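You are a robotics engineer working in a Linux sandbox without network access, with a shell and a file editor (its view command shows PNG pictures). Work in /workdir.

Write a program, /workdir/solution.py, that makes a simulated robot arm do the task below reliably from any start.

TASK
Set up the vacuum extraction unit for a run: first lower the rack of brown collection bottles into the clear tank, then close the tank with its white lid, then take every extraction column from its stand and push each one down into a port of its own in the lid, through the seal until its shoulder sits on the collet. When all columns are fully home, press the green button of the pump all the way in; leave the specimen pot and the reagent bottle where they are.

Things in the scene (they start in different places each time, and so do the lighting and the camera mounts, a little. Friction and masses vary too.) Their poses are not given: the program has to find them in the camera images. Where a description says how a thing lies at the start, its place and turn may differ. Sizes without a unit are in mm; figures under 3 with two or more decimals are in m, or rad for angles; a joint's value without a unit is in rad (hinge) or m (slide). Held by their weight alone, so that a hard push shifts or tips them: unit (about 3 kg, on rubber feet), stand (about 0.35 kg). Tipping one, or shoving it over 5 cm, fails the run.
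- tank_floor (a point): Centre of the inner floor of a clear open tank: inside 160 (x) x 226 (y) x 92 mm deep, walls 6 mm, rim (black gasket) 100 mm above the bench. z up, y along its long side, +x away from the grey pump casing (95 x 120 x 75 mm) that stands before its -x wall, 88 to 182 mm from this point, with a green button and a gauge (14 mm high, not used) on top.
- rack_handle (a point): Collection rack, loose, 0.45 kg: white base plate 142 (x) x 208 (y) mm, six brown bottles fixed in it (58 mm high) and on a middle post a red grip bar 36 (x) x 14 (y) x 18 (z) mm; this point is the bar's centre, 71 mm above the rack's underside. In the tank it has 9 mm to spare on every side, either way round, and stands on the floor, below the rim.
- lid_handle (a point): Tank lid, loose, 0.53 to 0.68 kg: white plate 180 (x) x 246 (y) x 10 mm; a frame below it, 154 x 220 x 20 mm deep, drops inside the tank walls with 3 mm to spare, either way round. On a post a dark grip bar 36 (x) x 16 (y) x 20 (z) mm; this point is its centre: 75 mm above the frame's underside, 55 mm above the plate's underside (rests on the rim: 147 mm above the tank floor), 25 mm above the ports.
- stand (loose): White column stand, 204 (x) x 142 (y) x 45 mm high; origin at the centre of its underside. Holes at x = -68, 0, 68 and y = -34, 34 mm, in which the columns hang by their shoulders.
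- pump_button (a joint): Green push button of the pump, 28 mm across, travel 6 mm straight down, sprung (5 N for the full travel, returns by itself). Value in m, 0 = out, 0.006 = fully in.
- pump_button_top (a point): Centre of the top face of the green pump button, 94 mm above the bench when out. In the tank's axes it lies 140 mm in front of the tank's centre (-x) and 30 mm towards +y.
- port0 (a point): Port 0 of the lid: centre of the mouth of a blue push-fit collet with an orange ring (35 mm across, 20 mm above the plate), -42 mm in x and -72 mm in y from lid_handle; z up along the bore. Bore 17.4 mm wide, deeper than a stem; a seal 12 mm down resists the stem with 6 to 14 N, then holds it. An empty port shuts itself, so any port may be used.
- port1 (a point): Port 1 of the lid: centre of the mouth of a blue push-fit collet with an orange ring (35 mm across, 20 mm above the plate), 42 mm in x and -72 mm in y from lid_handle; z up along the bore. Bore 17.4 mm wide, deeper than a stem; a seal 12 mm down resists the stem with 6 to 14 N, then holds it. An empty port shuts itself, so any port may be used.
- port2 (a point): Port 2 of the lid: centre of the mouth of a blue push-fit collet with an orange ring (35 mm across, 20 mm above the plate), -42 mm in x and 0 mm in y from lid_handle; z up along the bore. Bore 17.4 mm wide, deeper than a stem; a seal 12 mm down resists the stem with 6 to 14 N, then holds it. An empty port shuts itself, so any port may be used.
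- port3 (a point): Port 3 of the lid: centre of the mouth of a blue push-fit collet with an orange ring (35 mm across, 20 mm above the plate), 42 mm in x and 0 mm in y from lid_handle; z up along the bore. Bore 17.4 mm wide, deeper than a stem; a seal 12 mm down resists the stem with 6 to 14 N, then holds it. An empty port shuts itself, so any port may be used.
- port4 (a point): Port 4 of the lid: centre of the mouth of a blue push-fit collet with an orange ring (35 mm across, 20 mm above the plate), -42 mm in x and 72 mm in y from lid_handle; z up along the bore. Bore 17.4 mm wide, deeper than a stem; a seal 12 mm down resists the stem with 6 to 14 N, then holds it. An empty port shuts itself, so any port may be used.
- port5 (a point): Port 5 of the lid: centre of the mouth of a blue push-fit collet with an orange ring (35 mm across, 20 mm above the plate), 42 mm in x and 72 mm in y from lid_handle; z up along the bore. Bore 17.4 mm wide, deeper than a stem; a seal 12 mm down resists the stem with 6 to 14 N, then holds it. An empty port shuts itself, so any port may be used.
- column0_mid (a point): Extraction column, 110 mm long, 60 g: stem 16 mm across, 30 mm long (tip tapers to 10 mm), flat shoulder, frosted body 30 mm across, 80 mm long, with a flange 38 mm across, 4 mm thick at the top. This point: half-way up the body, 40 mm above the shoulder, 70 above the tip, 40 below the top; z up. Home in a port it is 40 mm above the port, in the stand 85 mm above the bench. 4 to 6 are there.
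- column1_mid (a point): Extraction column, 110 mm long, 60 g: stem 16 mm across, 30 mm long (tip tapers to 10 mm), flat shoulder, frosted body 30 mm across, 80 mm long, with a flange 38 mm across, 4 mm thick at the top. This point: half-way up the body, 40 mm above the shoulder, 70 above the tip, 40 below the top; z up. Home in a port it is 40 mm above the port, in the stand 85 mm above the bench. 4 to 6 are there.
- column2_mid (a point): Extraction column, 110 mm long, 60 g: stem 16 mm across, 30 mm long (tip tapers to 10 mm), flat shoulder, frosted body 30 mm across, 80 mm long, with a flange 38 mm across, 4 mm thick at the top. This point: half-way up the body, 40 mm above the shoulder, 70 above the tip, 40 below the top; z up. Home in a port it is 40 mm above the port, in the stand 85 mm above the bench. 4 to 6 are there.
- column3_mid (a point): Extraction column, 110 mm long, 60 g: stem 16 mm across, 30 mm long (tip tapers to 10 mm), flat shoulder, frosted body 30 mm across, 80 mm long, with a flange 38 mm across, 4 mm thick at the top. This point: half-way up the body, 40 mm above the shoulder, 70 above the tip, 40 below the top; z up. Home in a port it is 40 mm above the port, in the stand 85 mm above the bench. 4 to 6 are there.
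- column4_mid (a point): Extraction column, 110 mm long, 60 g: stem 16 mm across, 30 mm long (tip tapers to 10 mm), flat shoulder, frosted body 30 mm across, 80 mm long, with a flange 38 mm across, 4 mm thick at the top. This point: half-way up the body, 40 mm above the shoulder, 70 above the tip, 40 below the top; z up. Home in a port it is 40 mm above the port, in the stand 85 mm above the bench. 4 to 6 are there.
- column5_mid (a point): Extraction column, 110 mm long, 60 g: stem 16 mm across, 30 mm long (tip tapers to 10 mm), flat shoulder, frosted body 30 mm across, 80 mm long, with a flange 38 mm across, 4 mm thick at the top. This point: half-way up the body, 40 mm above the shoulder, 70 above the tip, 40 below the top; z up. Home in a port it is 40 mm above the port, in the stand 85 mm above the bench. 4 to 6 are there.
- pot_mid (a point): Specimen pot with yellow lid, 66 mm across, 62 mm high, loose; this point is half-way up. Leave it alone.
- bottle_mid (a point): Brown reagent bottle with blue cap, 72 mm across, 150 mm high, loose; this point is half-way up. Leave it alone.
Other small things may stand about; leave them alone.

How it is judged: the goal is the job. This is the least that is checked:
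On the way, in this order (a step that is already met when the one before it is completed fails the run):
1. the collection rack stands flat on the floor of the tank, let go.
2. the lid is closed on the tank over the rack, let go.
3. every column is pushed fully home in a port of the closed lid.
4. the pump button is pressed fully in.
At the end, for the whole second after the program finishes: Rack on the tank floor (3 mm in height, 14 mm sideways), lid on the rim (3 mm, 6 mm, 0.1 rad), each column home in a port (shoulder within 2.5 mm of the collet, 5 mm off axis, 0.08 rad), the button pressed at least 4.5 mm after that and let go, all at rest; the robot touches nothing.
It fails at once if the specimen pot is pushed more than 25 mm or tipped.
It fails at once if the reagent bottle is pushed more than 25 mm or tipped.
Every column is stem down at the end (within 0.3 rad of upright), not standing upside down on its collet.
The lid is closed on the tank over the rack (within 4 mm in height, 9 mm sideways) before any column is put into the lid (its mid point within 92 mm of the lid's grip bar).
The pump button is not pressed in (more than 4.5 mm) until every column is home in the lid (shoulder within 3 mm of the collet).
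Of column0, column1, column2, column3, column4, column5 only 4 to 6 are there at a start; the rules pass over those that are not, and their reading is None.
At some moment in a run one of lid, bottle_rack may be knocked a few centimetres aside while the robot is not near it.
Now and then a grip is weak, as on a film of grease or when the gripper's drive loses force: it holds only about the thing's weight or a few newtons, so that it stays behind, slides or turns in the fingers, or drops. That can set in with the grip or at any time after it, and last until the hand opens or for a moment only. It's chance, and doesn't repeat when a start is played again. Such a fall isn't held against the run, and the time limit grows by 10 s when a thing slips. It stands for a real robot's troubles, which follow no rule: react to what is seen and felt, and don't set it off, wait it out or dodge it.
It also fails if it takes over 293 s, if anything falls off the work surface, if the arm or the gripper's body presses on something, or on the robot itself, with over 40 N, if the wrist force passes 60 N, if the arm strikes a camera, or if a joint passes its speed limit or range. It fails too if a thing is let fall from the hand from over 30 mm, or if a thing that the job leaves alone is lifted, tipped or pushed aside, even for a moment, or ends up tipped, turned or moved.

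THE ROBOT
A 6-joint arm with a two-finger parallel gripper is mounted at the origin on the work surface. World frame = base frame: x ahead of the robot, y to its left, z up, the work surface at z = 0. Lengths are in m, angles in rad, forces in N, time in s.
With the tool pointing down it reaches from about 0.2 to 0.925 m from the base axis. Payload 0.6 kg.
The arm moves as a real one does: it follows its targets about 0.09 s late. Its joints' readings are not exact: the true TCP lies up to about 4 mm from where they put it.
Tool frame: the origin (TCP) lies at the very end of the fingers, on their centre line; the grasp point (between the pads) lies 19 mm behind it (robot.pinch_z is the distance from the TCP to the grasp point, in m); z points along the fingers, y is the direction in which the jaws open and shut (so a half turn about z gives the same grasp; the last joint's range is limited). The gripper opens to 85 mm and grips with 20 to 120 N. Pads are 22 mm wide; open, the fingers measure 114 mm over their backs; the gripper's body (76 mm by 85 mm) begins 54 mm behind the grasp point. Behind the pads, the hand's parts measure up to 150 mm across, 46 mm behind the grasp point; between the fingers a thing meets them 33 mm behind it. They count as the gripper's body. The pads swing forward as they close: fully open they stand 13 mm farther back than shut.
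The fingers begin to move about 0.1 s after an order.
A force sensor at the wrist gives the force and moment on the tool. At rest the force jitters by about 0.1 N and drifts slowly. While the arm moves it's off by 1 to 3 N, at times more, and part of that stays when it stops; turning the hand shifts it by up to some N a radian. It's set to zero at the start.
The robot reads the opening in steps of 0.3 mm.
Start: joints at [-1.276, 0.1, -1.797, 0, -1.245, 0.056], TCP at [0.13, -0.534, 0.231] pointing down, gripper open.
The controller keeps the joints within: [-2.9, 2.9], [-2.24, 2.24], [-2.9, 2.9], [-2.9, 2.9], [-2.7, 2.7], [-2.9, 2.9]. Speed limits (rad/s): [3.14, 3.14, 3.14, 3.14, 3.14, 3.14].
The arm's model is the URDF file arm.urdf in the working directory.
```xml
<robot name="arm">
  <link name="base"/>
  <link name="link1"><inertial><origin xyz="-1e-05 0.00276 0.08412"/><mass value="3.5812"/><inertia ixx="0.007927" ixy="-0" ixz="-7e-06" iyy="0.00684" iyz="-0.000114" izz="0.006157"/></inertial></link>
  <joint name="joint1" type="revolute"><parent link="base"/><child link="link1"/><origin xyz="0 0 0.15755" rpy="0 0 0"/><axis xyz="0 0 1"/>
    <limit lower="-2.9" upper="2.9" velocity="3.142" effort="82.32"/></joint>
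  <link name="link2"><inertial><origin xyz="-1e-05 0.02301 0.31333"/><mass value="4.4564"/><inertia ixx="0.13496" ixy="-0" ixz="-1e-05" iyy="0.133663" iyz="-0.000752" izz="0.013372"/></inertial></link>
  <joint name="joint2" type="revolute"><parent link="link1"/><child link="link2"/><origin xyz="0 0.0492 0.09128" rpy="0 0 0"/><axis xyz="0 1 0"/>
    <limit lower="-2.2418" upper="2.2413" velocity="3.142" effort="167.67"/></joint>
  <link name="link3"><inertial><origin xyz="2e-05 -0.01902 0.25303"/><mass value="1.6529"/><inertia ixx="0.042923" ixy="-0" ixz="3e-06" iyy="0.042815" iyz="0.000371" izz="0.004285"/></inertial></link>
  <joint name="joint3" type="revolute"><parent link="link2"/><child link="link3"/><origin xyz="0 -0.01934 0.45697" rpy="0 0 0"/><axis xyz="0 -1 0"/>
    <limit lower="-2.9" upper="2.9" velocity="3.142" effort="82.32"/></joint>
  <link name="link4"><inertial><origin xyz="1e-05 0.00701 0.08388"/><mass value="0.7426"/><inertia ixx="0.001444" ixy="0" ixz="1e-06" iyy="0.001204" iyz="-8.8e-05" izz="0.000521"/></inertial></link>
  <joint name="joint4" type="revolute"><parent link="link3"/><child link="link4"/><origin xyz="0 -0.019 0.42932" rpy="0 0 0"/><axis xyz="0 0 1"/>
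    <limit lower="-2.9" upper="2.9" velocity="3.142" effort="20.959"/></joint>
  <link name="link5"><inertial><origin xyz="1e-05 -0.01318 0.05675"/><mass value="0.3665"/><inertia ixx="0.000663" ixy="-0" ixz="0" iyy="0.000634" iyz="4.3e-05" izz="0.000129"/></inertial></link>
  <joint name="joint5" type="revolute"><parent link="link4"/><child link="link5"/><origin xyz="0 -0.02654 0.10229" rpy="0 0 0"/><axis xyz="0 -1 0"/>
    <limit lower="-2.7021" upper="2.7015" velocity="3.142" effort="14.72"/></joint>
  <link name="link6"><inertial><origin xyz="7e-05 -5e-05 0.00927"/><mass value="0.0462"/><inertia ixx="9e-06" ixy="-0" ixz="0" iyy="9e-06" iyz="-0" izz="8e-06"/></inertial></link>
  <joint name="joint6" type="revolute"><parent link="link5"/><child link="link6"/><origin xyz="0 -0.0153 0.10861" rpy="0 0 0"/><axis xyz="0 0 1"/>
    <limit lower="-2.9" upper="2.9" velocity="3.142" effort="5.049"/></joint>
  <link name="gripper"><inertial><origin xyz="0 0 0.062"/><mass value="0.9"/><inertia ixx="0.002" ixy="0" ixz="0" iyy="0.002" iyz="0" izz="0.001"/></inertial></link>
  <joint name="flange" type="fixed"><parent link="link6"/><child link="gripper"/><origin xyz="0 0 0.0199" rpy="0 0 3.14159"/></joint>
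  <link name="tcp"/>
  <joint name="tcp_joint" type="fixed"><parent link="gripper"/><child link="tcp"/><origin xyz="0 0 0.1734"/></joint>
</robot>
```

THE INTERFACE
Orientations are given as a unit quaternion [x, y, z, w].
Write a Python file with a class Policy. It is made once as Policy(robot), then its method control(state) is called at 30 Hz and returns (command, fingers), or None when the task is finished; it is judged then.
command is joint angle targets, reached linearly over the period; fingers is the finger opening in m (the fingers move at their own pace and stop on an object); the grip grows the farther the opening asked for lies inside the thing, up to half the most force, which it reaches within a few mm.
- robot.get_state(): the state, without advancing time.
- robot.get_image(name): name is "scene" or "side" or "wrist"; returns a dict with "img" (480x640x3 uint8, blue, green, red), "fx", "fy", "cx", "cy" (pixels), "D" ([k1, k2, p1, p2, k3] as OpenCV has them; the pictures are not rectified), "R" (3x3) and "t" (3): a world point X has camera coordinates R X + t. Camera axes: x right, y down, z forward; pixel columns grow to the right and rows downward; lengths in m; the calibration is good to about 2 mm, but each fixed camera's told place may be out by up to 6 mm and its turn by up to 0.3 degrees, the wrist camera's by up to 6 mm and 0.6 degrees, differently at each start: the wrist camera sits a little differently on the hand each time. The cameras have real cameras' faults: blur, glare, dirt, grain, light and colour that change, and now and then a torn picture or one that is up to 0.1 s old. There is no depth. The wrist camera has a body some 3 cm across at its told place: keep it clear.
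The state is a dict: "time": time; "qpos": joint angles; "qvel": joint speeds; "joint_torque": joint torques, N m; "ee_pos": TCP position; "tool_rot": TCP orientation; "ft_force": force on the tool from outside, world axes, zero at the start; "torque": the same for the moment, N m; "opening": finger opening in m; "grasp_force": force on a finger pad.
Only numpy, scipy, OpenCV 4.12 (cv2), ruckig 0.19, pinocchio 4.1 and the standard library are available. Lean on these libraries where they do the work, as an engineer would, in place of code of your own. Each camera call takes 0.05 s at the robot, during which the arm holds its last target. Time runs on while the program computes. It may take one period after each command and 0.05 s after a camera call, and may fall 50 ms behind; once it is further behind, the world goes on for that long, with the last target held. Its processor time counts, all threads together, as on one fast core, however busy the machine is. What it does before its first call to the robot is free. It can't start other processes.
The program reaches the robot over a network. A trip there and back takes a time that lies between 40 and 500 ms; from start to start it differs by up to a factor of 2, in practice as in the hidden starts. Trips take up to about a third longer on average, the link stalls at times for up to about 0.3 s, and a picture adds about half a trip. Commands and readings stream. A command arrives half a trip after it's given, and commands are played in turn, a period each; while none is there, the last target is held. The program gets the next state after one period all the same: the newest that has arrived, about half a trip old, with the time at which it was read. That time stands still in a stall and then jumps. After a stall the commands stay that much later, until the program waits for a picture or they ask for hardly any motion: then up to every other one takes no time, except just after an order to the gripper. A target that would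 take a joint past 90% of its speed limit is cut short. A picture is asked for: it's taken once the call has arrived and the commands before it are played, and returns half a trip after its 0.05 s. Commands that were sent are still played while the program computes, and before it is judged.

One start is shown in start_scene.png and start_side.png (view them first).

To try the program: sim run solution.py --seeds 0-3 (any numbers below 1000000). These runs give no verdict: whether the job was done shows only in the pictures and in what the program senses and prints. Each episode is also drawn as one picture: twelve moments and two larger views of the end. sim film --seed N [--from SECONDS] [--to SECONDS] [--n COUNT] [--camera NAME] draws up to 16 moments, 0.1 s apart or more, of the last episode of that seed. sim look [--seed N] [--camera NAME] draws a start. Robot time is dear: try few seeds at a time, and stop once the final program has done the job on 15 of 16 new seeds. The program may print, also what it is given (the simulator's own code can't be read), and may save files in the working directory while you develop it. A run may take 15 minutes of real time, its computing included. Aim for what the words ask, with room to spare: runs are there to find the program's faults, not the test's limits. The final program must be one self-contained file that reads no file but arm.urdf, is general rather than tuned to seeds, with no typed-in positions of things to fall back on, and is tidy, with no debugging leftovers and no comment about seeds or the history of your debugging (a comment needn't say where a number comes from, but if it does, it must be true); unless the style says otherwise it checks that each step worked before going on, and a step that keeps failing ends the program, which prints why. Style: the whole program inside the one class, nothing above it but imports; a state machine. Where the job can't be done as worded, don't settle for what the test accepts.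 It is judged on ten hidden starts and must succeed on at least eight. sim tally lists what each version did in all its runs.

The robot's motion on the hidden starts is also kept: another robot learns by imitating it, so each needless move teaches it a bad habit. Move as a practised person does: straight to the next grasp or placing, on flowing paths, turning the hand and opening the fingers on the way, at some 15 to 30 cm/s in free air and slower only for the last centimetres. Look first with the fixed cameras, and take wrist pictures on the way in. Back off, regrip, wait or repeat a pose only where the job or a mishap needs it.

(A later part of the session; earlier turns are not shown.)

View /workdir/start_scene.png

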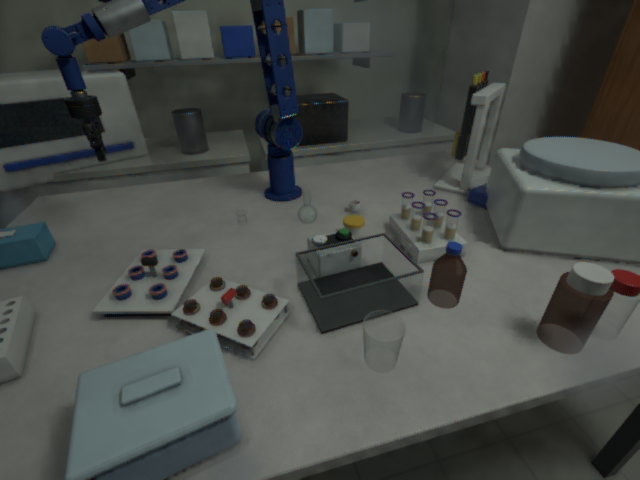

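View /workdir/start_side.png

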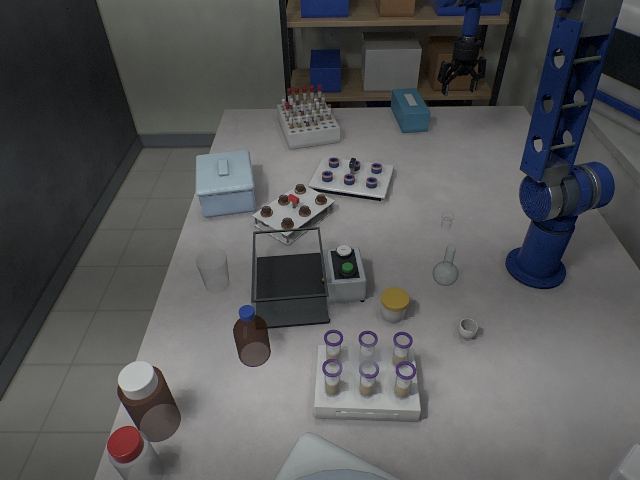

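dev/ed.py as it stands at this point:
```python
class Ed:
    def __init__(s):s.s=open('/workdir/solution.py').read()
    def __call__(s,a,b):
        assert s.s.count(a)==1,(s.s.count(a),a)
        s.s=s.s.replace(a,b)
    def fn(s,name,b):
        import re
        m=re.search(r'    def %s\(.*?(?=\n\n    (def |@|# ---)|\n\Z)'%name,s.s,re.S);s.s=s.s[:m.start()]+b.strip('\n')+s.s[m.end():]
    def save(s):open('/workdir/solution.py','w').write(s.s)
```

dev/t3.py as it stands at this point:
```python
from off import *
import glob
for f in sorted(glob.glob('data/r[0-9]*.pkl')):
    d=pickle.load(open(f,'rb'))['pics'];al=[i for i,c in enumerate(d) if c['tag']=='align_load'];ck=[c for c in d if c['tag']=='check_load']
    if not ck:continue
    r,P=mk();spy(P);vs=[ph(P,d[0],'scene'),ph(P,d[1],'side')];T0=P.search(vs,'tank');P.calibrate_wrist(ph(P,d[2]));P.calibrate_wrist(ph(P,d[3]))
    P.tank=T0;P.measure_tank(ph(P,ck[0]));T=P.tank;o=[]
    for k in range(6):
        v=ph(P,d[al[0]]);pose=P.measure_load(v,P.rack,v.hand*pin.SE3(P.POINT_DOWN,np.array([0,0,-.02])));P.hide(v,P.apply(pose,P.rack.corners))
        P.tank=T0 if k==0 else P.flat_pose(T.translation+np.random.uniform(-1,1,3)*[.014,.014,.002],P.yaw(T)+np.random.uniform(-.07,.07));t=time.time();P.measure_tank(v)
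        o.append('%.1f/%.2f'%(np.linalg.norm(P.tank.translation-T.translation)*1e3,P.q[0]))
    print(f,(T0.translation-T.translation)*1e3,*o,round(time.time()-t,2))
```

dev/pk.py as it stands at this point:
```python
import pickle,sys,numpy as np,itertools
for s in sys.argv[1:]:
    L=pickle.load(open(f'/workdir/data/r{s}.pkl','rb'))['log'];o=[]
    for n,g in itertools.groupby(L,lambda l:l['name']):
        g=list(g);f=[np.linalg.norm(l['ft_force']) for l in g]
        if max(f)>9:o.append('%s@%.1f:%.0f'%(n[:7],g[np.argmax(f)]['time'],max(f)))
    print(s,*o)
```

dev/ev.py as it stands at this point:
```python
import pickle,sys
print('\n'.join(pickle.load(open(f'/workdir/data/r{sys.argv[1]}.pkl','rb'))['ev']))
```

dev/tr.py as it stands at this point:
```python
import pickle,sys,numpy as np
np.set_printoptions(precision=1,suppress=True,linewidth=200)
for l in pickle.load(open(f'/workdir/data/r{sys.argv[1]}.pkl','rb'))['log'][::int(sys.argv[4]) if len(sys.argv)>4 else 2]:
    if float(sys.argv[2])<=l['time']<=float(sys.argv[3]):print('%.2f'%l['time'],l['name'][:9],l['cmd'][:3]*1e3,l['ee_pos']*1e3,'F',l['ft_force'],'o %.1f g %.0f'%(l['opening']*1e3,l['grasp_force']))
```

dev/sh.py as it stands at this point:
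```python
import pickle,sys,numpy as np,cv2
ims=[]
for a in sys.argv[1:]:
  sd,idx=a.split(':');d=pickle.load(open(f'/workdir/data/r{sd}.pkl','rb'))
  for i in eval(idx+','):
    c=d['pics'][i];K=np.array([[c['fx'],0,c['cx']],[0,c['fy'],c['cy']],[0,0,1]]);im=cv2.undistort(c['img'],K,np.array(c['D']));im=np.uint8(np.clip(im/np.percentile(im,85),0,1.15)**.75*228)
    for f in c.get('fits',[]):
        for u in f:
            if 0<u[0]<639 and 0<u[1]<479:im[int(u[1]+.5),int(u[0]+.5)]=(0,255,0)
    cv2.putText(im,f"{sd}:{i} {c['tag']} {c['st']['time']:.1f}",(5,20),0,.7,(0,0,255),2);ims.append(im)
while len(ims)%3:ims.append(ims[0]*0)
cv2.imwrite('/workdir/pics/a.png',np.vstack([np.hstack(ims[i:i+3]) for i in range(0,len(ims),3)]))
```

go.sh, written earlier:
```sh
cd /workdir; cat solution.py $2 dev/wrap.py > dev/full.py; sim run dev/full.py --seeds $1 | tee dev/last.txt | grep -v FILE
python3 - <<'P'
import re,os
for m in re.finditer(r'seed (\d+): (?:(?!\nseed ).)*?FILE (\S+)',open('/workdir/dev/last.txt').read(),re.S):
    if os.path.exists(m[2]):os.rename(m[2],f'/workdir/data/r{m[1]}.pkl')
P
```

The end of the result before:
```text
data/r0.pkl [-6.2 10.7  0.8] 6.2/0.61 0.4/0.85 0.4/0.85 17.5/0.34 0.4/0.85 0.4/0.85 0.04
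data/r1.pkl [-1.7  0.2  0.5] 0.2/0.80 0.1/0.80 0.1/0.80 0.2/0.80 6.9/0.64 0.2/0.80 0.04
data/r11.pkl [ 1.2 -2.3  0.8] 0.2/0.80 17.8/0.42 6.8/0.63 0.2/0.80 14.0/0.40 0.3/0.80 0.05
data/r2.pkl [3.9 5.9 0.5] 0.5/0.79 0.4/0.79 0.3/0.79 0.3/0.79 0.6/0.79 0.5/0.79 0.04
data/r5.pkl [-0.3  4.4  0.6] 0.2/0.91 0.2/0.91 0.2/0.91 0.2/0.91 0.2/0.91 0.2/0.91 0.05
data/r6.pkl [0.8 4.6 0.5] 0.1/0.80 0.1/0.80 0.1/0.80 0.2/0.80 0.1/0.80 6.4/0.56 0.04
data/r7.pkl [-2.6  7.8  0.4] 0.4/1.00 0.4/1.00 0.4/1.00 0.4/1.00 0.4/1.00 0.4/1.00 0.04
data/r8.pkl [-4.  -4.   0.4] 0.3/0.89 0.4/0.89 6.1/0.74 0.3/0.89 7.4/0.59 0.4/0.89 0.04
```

```bash
cd /workdir; cat > dev/e4.py <<'E'
from ed import Ed
r=Ed()
r.fn('measure_tank','''
    def measure_tank(self, view):
        """Fit the rim. Its inner and outer edges are easily confused, so hold its height and try shifts first."""
        pose = self.level(self.tank)
        for step, reaches in ((0.010, (12, 6, 3, 2)), (0.012, (5, 3, 2)), (0.006, (5, 3, 2))):
            pose = self.best_fit(view, self.rim_outline, self.around(pose, step),
                                 [0.015, 0.015, 0.00005, 0.0005, 0.0005, 0.08], reaches).pose
        fit = self.best_fit(view, self.rim_outline, [pose], [0.005, 0.005, 0.002, 0.005, 0.005, 0.02], (3, 2, 2))
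        if fit.quality > 0.5:
            self.tank = fit.pose
        return fit.quality > 0.5
''')
r.save()
E
python3 dev/e4.py; python3 dev/t3.py; bash dev/go.sh 12-19; python3 dev/pk.py 12 13 14 15 16 17 18 19
```

```text
data/r0.pkl [-6.2 10.7  0.8] 0.4/0.85 0.4/0.85 0.4/0.85 0.4/0.85 0.4/0.85 0.4/0.85 0.1
data/r1.pkl [-1.7  0.2  0.5] 0.2/0.80 0.2/0.80 0.1/0.80 0.2/0.80 0.1/0.80 0.2/0.80 0.09
data/r11.pkl [ 1.2 -2.3  0.8] 0.3/0.80 0.3/0.80 0.3/0.80 0.2/0.80 0.3/0.80 0.2/0.80 0.1
data/r2.pkl [3.9 5.9 0.5] 0.5/0.79 0.4/0.79 0.3/0.79 0.4/0.79 0.5/0.79 0.5/0.79 0.09
data/r5.pkl [-0.3  4.4  0.6] 0.2/0.91 0.2/0.91 0.2/0.91 0.2/0.91 0.2/0.91 0.2/0.91 0.01
data/r6.pkl [0.8 4.6 0.5] 0.1/0.80 0.1/0.80 0.2/0.80 0.1/0.80 0.1/0.80 0.1/0.80 0.1
data/r7.pkl [-2.6  7.8  0.4] 0.4/1.00 0.4/1.00 2.6/0.88 0.4/1.00 0.4/1.00 0.4/1.00 0.04
data/r8.pkl [-4.  -4.   0.4] 0.3/0.89 0.4/0.89 0.3/0.89 0.3/0.89 0.4/0.89 0.3/0.89 0.09
seed 12: ran (84.07 s, 0.21 s of it while the program computed)
  peaks (forces smoothed over 0.04 s; joint_speed as a share of its limit): {'wrist_N': 28.86, 'joint_speed': 0.53}
  printed:
    Done: rack in, lid closed, 6 columns home, button pressed.
seed 13: ran (82.77 s, 0.33 s of it while the program computed)
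  peaks (forces smoothed over 0.04 s; joint_speed as a share of its limit): {'wrist_N': 26.84, 'joint_speed': 0.56}
  printed:
    40.7 Trying column 2 again: it stood proud of its collet.
    53.7 Trying column 3 again: it stood proud of its collet.
    Done: rack in, lid closed, 5 columns home, button pressed.
seed 14: ran (65.89 s, 0.24 s of it while the program computed)
  peaks (forces smoothed over 0.04 s; joint_speed as a share of its limit): {'wrist_N': 23.04, 'joint_speed': 0.54}
  printed:
    57.9 Trying column 4 again: it stood proud of its collet.
    Done: rack in, lid closed, 4 columns home, button pressed.
seed 15: ran (75.48 s, 0.23 s of it while the program computed)
  peaks (forces smoothed over 0.04 s; joint_speed as a share of its limit): {'wrist_N': 22.07, 'joint_speed': 0.56}
  printed:
    Done: rack in, lid closed, 5 columns home, button pressed.
seed 16: ran (75.63 s, 0.44 s of it while the program computed)
  peaks (forces smoothed over 0.04 s; joint_speed as a share of its limit): {'wrist_N': 25.66, 'joint_speed': 0.67}
  printed:
    Done: rack in, lid closed, 5 columns home, button pressed.
seed 17: ran (38.68 s, 0.25 s of it while the program computed)
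  peaks (forces smoothed over 0.04 s; joint_speed as a share of its limit): {'wrist_N': 20.49, 'joint_speed': 0.21}
  printed:
    36.1 Trying column 2 again: it or its port was not seen.
    36.5 Trying column 2 again: it or its port was not seen.
    36.8 Trying column 2 again: it or its port was not seen.
    37.1 Stopped: column 2 failed 4 times, last because it or its port was not seen.
seed 18: ran (69.91 s, 0.4 s of it while the program computed)
  peaks (forces smoothed over 0.04 s; joint_speed as a share of its limit): {'wrist_N': 30.03, 'joint_speed': 0.57}
  printed:
    Done: rack in, lid closed, 5 columns home, button pressed.
seed 19: ran (79.62 s, 0.39 s of it while the program computed)
  peaks (forces smoothed over 0.04 s; joint_speed as a share of its limit): {'wrist_N': 28.01, 'joint_speed': 0.56}
  printed:
    Done: rack in, lid closed, 5 columns home, button pressed.
seed 12 drawn, picture: /workdir/pics/film_44_12.png
seed 13 drawn, picture: /workdir/pics/film_44_13.png
seed 14 drawn, picture: /workdir/pics/film_44_14.png
seed 15 drawn, picture: /workdir/pics/film_44_15.png
seed 16 drawn, picture: /workdir/pics/film_44_16.png
seed 17 drawn, picture: /workdir/pics/film_44_17.png
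seed 18 drawn, picture: /workdir/pics/film_44_18.png
seed 19 drawn, picture: /workdir/pics/film_44_19.png
8 run
12 lower_l@9.0:10 lower_l@18.4:15 push_co@28.9:21 push_co@39.0:29 push_co@48.8:25 push_co@58.3:24 push_co@67.5:19 push_co@77.0:29 press_b@82.1:19
13 lower_l@19.0:14 push_co@30.1:21 push_co@42.0:23 push_co@54.9:23 push_co@65.4:27 push_co@75.6:21 press_b@80.8:24
14 lower_l@9.3:11 carry_l@14.8:11 lower_l@19.4:11 push_co@29.7:23 push_co@39.1:19 push_co@48.1:20 push_co@59.0:22 press_b@64.0:17
15 lower_l@9.8:23 lower_l@19.2:11 push_co@29.7:22 push_co@39.5:21 push_co@49.1:22 push_co@58.9:20 push_co@68.6:22 press_b@73.5:19
16 lower_l@9.3:19 lower_l@18.2:19 push_co@28.8:25 push_co@39.1:26 push_co@49.1:24 push_co@58.9:20 push_co@68.5:25 press_b@73.7:24
17 lower_l@9.2:10 lower_l@19.1:12 push_co@29.1:21
18 carry_l@4.5:11 lower_l@9.1:11 grip_lo@14.5:11 carry_l@15.0:9 lower_l@18.6:11 push_co@28.2:21 push_co@36.8:19 push_co@45.4:24 push_co@53.8:19 push_co@62.3:20 press_b@68.0:31
19 grip_lo@4.5:9 lower_l@9.4:10 grip_lo@14.6:10 lower_l@18.7:15 push_co@29.9:21 push_co@40.4:20 push_co@50.6:22 push_co@61.5:21 push_co@72.3:28 press_b@77.7:21
```

```bash
cd /workdir; python3 dev/ev.py 17 | tail -22; python3 dev/tr.py 13 38.3 42.6 2 | cut -d' ' -f1,2,5-; python3 dev/ev.py 13 | grep -A8 -B3 RETRY; python3 dev/ev.py 14 | grep -A6 -B3 RETRY;  python3 dev/sh.py 17:10,12,13 13:13,14,16
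```

View /workdir/pics/a.png

```text
26.8 > push_column tcp [700.   18.3 210.9] F [-0.   0.  -0.8] open 32.6 g 25
29.7 > check_column tcp [701.9  18.7 164.8] F [-0.2 -0.2  0.2] open 42.1 g 0 dz -3.3
29.7    pic 11 held_outline q 0.76 77 [701.4  18.5 209.2] yaw 33.9 tilt [10.9 -7.8] ABOVE -0.8
29.7 > grip_column tcp [701.9  18.7 164.8] F [-0.2 -0.2  0.2] open 42.1 g 0
33.5 > carry_column tcp [486.5 256.9  81. ] F [ 0.1 -0.2  1.5] open 32.9 g 27
36.0 > align_column tcp [708.1  90.1 217. ] F [-0.4 -0.3 -0.9] open 32.6 g 25
36.1    pic 12 held_outline q 0.84 85 [708.2  90.6 254.5] yaw 33.9 tilt [-9.7 -6.1] hand [ -0.1  -0.  -43.2]
36.1    pic 12 lid q 0.53 27 [658.5  23.9 154.9] yaw -6.0 tilt [ 0.1 -0. ] hand [-78.4  27.6  56.5]
36.1 RETRY column 2 it or its port was not seen align_column
36.1 > align_column tcp [708.   90.5 211.2] F [-0.1 -0.3 -0.8] open 32.6 g 25
36.5    pic 13 held_outline q 0.88 89 [708.6  90.7 255. ] yaw 33.9 tilt [-8.2 -6.1] hand [ -0.1  -0.  -43.2]
36.5    pic 13 lid q 0.53 28 [658.4  23.9 154.9] yaw -6.0 tilt [ 0.1 -0. ] hand [-78.9  27.4  56.9]
36.5 RETRY column 2 it or its port was not seen align_column
36.5 > align_column tcp [708.6  90.7 211.7] F [-0.3 -0.1 -0.4] open 32.6 g 25
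36.8    pic 14 held_outline q 0.87 88 [708.6  90.8 255. ] yaw 33.9 tilt [-7.8 -6.4] hand [ -0.1  -0.  -43.3]
36.8    pic 14 lid q 0.53 28 [658.4  23.9 154.9] yaw -6.0 tilt [ 0.1 -0. ] hand [-79.   27.4  56.9]
36.8 RETRY column 2 it or its port was not seen align_column
36.8 > align_column tcp [708.7  90.7 211.8] F [-0.2 -0.1 -0.2] open 32.6 g 25
37.1    pic 15 held_outline q 0.87 88 [708.7  90.8 255.1] yaw 33.9 tilt [-9.6 -8.4] hand [ -0.1  -0.  -43.3]
37.1    pic 15 lid q 0.53 28 [658.4  23.9 154.9] yaw -6.0 tilt [ 0.1 -0. ] hand [-79.   27.4  56.9]
37.1 RETRY column 2 it or its port was not seen align_column
37.1 > stopped tcp [708.7  90.8 211.8] F [-0.4 -0.2 -0.4] open 32.6 g 25
38.33 push_colu -104.9  208.6] [ 695.4 -106.5  212.2] F [ 0.9 -0.3 -0.9] o 34.5 g 2
38.38 push_colu -104.7  205.3] [ 695.5 -106.5  212.2] F [ 0.7 -0.3 -1. ] o 34.5 g 2
38.46 push_colu -104.7  202. ] [ 696.1 -106.2  212.1] F [ 0.5 -0.6 -0.4] o 34.5 g 2
38.52 push_colu -104.7  198.6] [ 696.9 -105.4  210.4] F [ 0.4 -0.1 -0.4] o 34.5 g 2
38.58 push_colu -104.7  195.3] [ 697.  -104.9  207.5] F [ 0.9 -0.2 -0.7] o 34.5 g 2
38.66 push_colu -104.7  192. ] [ 696.6 -104.7  203.1] F [ 0.6 -0.6 -1. ] o 34.5 g 2
38.73 push_colu -104.7  188.6] [ 696.3 -104.7  198.8] F [ 0.8 -0.5  0. ] o 34.5 g 2
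38.79 push_colu -104.7  185.5] [ 696.2 -104.7  195.7] F [ 1.  -0.7 -0.6] o 34.5 g 2
38.85 push_colu -104.7  183.9] [ 696.2 -104.7  192.7] F [ 0.9 -0.7 -0.7] o 34.5 g 2
38.93 push_colu -104.7  182.7] [ 696.2 -104.7  188.6] F [ 1.4 -0.4 -0.6] o 34.5 g 2
38.99 push_colu -104.7  181.1] [ 696.2 -104.7  185.9] F [ 1.  -0.3 -1.2] o 34.5 g 2
39.06 push_colu -104.7  179.4] [ 696.  -104.6  183.9] F [ 0.9 -0.1 -0.9] o 34.5 g 2
39.12 push_colu -104.7  179.4] [ 696.1 -104.7  182.8] F [ 0.7 -0.3 -0.3] o 34.5 g 2
39.20 push_colu -104.7  179.4] [ 696.5 -104.7  181.6] F [ 0.4 -0.2  0.5] o 34.5 g 2
39.26 push_colu -104.7  179.7] [ 696.5 -104.7  180.5] F [ 0.3 -0.3  0.3] o 34.5 g 2
39.33 push_colu -104.7  181.3] [ 696.3 -104.7  179.7] F [ 0.8 -0.3 -0.2] o 37.8 g 0
39.37 push_colu -104.7  183.2] [ 696.2 -104.7  179.5] F [ 0.6 -0.  -0.2] o 44.1 g 0
39.37 push_colu -104.7  183.8] [ 696.2 -104.7  179.5] F [ 0.6 -0.  -0.2] o 44.1 g 0
39.37 push_colu -104.7  183.8] [ 696.2 -104.7  179.5] F [ 0.6 -0.  -0.2] o 44.1 g 0
39.58 push_colu -104.7  183.8] [ 695.7 -104.6  179.8] F [ 0.8 -0.2 -0.1] o 52.0 g 0
39.66 check_col -104.7  183.7] [ 695.8 -104.6  180.3] F [ 0.5 -0.3 -0.4] o 52.0 g 0
39.99 check_col -104.8  182.9] [ 696.3 -104.7  183.7] F [ 0.7 -0.2 -0.2] o 52.0 g 0
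40.08 check_col -105.1  181.2] [ 696.2 -104.7  183.7] F [ 0.8 -0.1 -0.2] o 52.0 g 0
40.14 check_col -105.2  180.2] [ 696.2 -104.7  183.7] F [ 0.7 -0.1 -0.2] o 52.0 g 0
40.21 check_col -105.2  180.1] [ 696.4 -104.7  183.6] F [0.7 0.1 0.2] o 52.0 g 0
40.27 check_col -105.2  180.1] [ 696.5 -104.7  182.5] F [ 1.  -0.4  0.1] o 52.0 g 0
40.34 check_col -105.2  180.1] [ 696.  -104.7  181.4] F [ 0.9 -0.3  0.1] o 52.0 g 0
40.41 check_col -105.2  180.1] [ 695.7 -104.7  181. ] F [ 0.7 -0.3 -0. ] o 52.0 g 0
40.48 check_col -105.2  180.1] [ 695.8 -104.8  181. ] F [ 0.7 -0.4 -0. ] o 47.4 g 0
40.54 check_col -105.2  180.1] [ 695.8 -104.9  180.9] F [ 0.8 -0.6 -0.1] o 38.8 g 0
40.61 check_col -105.2  180.1] [ 695.7 -105.   180.8] F [ 0.8 -0.5  0.2] o 32.6 g 27
40.67 push_colu -105.2  180.1] [ 695.7 -105.1  180.7] F [ 0.7 -0.4  0.6] o 32.6 g 25
40.74 push_colu -105.   179.2] [ 695.7 -105.1  180.6] F [ 0.8 -0.3  0.6] o 32.6 g 25
40.81 push_colu -105.   177.6] [ 695.7 -105.2  180.6] F [ 0.8 -0.3  0.8] o 32.6 g 25
40.88 push_colu -105.   175.9] [ 695.7 -105.2  180.5] F [ 0.7 -0.1  1.2] o 32.6 g 25
40.94 push_colu -105.   174.3] [ 695.7 -105.2  180. ] F [ 1.3 -0.4  2.9] o 32.6 g 25
41.01 push_colu -105.   172.6] [ 695.7 -105.2  179.2] F [ 0.9 -0.2  4.9] o 32.6 g 25
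41.07 push_colu -105.   170.9] [ 695.8 -105.2  178.6] F [0.8 0.1 7.1] o 32.6 g 25
41.14 push_colu -105.   169.3] [ 696.2 -105.2  177.5] F [0.6 0.4 7.9] o 32.6 g 25
41.21 push_colu -105.   167.6] [ 696.4 -105.2  176.3] F [0.4 0.3 9.3] o 32.6 g 25
41.24 push_colu -105.   165.9] [ 696.5 -105.2  175.6] F [0.4 0.1 6.6] o 32.6 g 25
41.34 push_colu -105.   164.3] [ 695.8 -105.2  171.8] F [ 0.4 -0.7  4.9] o 32.6 g 25
41.41 push_colu -105.   162.6] [ 695.4 -105.2  169.8] F [ 0.8 -0.5  3.8] o 32.6 g 25
41.47 push_colu -105.   160.9] [ 695.3 -105.2  168.8] F [ 0.9 -0.3  6.1] o 32.6 g 25
41.54 push_colu -105.   159.6] [ 695.5 -105.2  167.5] F [ 0.9 -0.4  5.4] o 32.6 g 25
41.59 push_colu -105.   159. ] [ 695.5 -105.2  166.3] F [ 0.7 -0.2  5.2] o 32.6 g 25
41.67 push_colu -105.   158.3] [ 695.6 -105.3  165.4] F [-1.6 -0.6 13.3] o 32.6 g 26
41.74 push_colu -105.   157.7] [ 696.2 -105.3  165.3] F [-2.6  0.4 17. ] o 32.6 g 26
41.79 push_colu -105.   158. ] [ 696.6 -105.4  165.2] F [-3.2  0.5 18.8] o 32.6 g 26
41.88 push_colu -105.   159.8] [ 696.9 -105.4  165.2] F [-3.7  1.5 20.3] o 32.6 g 25
41.94 push_colu -105.   162.5] [ 697.2 -105.4  165.1] F [-4.   1.6 22. ] o 32.6 g 25
41.99 push_colu -105.   164.4] [ 697.3 -105.4  165.1] F [-4.2  1.6 22.5] o 32.6 g 25
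42.07 push_colu -105.   164.8] [ 697.3 -105.4  165.1] F [-3.5  1.6 22.1] o 32.6 g 25
42.13 push_colu -105.   164.8] [ 696.8 -105.4  165.3] F [-2.3  0.8 15.1] o 32.6 g 25
42.21 push_colu -105.   164.8] [ 695.9 -105.3  165.4] F [-0.8 -0.7  9.6] o 32.6 g 25
42.27 push_colu -105.   164.8] [ 695.4 -105.4  165.5] F [-0.4 -1.1  8.6] o 32.6 g 25
42.34 push_colu -105.   164.8] [ 695.3 -105.4  165.5] F [-0.5 -1.1  8.9] o 32.6 g 25
42.42 grip_colu -105.   164.8] [ 694.6 -105.2  164.3] F [ 0.9 -0.6  0.5] o 40.8 g 0
37.9 > push_column tcp [ 695.  -106.3  219.4] F [ 0.2  0.1 -1.3] open 34.5 g 2
39.7 > check_column tcp [ 695.8 -104.6  180.3] F [ 0.5 -0.3 -0.4] open 52.0 g 0 dz 11.5
39.7    pic 13 held_outline q 0.75 76 [ 695.6 -105.2  223.8] yaw 31.6 tilt [-7.5 25. ] ABOVE 13.8
40.7 RETRY column 2 it stood proud of its collet push_column
40.7 > push_column tcp [ 695.7 -105.1  180.7] F [ 0.7 -0.4  0.6] open 32.6 g 25
42.4 > check_column tcp [ 694.6 -105.2  164.3] F [ 0.9 -0.6  0.5] open 40.8 g 0 dz -2.0
42.4    pic 14 held_outline q 0.72 73 [ 695.8 -104.4  211.7] yaw 31.6 tilt [ 28.5 -36.6] ABOVE 1.6
42.4 > grip_column tcp [ 694.6 -105.2  164.3] F [ 0.9 -0.6  0.5] open 40.8 g 0
46.6 > carry_column tcp [347.  266.2  80.9] F [ 1.3 -0.   2.2] open 32.9 g 27
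49.8 > align_column tcp [704.4 -34.2 217.1] F [ 0.5 -0.2 -1.1] open 32.9 g 19
49.9    pic 15 held_outline q 0.81 82 [702.5 -35.  254.5] yaw 31.6 tilt [-10.1 -16.7] hand [ -2.6   0.1 -42.9]
49.9    pic 15 lid q 0.91 41 [652.7 -94.4 154.9] yaw -8.4 tilt [ 1.2 -1. ] hand [-75.9  24.6  56.8]
49.9 > push_column tcp [704.4 -33.8 211.6] F [ 0.7 -0.4 -0.5] open 32.9 g 19
52.6 > check_column tcp [706.3 -27.6 175.3] F [ 0.9 -0.5  0.1] open 52.0 g 0 dz 7.8
52.6    pic 16 held_outline q 0.73 74 [709.1 -23.3 216.1] yaw 31.6 tilt [-21.7   3.7] ABOVE 6.2
53.7 RETRY column 3 it stood proud of its collet push_column
53.7 > push_column tcp [709.  -23.5 172. ] F [ 0.9 -0.4  1.7] open 32.6 g 26
55.4 > check_column tcp [704.9 -29.2 166.1] F [ 0.6 -0.7 -0.2] open 43.4 g 0 dz -0.1
55.4    pic 17 held_outline q 0.70 71 [705.2 -29.8 210.8] yaw 31.6 tilt [ 35.2 -40.6] ABOVE 0.9
55.4 > grip_column tcp [704.9 -29.2 166.1] F [ 0.6 -0.7 -0.2] open 43.4 g 0
59.5 > carry_column tcp [404.  343.1  80.8] F [ 0.2 -0.2  2.4] open 33.2 g 25
62.7 > align_column tcp [610.2 -88.2 216.6] F [ 0.5 -0.8 -1. ] open 32.6 g 25
62.8    pic 18 held_outline q 0.79 80 [608.8 -89.2 253.8] yaw 31.6 tilt [ 6.5 -3.9] hand [ -2.1   0.1 -42.6]
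62.8    pic 18 lid q 0.98 121 [653.7 -96.  155.1] yaw -8.3 tilt [ 0.2 -0.1] hand [32.8 29.6 56. ]
54.9 > push_column tcp [625.1 146.5 211.4] F [ 0.2  0.1 -0.7] open 33.6 g 9
57.0 > check_column tcp [625.8 149.1 182. ] F [ 0.2 -0.2  0.2] open 52.0 g 0 dz 15.0
57.0    pic 17 held_outline q 0.74 75 [624.1 147.5 221.7] yaw 41.2 tilt [-9.1 14.6] ABOVE 12.0
57.9 RETRY column 4 it stood proud of its collet push_column
57.9 > push_column tcp [623.9 147.5 178. ] F [-0.2 -0.   0.5] open 32.6 g 26
59.5 > check_column tcp [624.4 146.9 163.6] F [-0.1  0.2 -0.4] open 44.4 g 0 dz -2.4
59.5    pic 18 held_outline q 0.72 73 [625.  146.  209.8] yaw 41.2 tilt [13.6 -3. ] ABOVE 0.1
59.5 > approach_button tcp [624.4 146.9 163.6] F [-0.1  0.2 -0.4] open 44.4 g 0
62.0    pic 20 button_outline q 0.78 31 [527.6  99.4  93.4] yaw -0.0 tilt [-0.2 -0. ]
62.0 > press_button tcp [528.  102.2 163.1] F [-0.2 -0.1 -0.3] open 0.0 g 0
```

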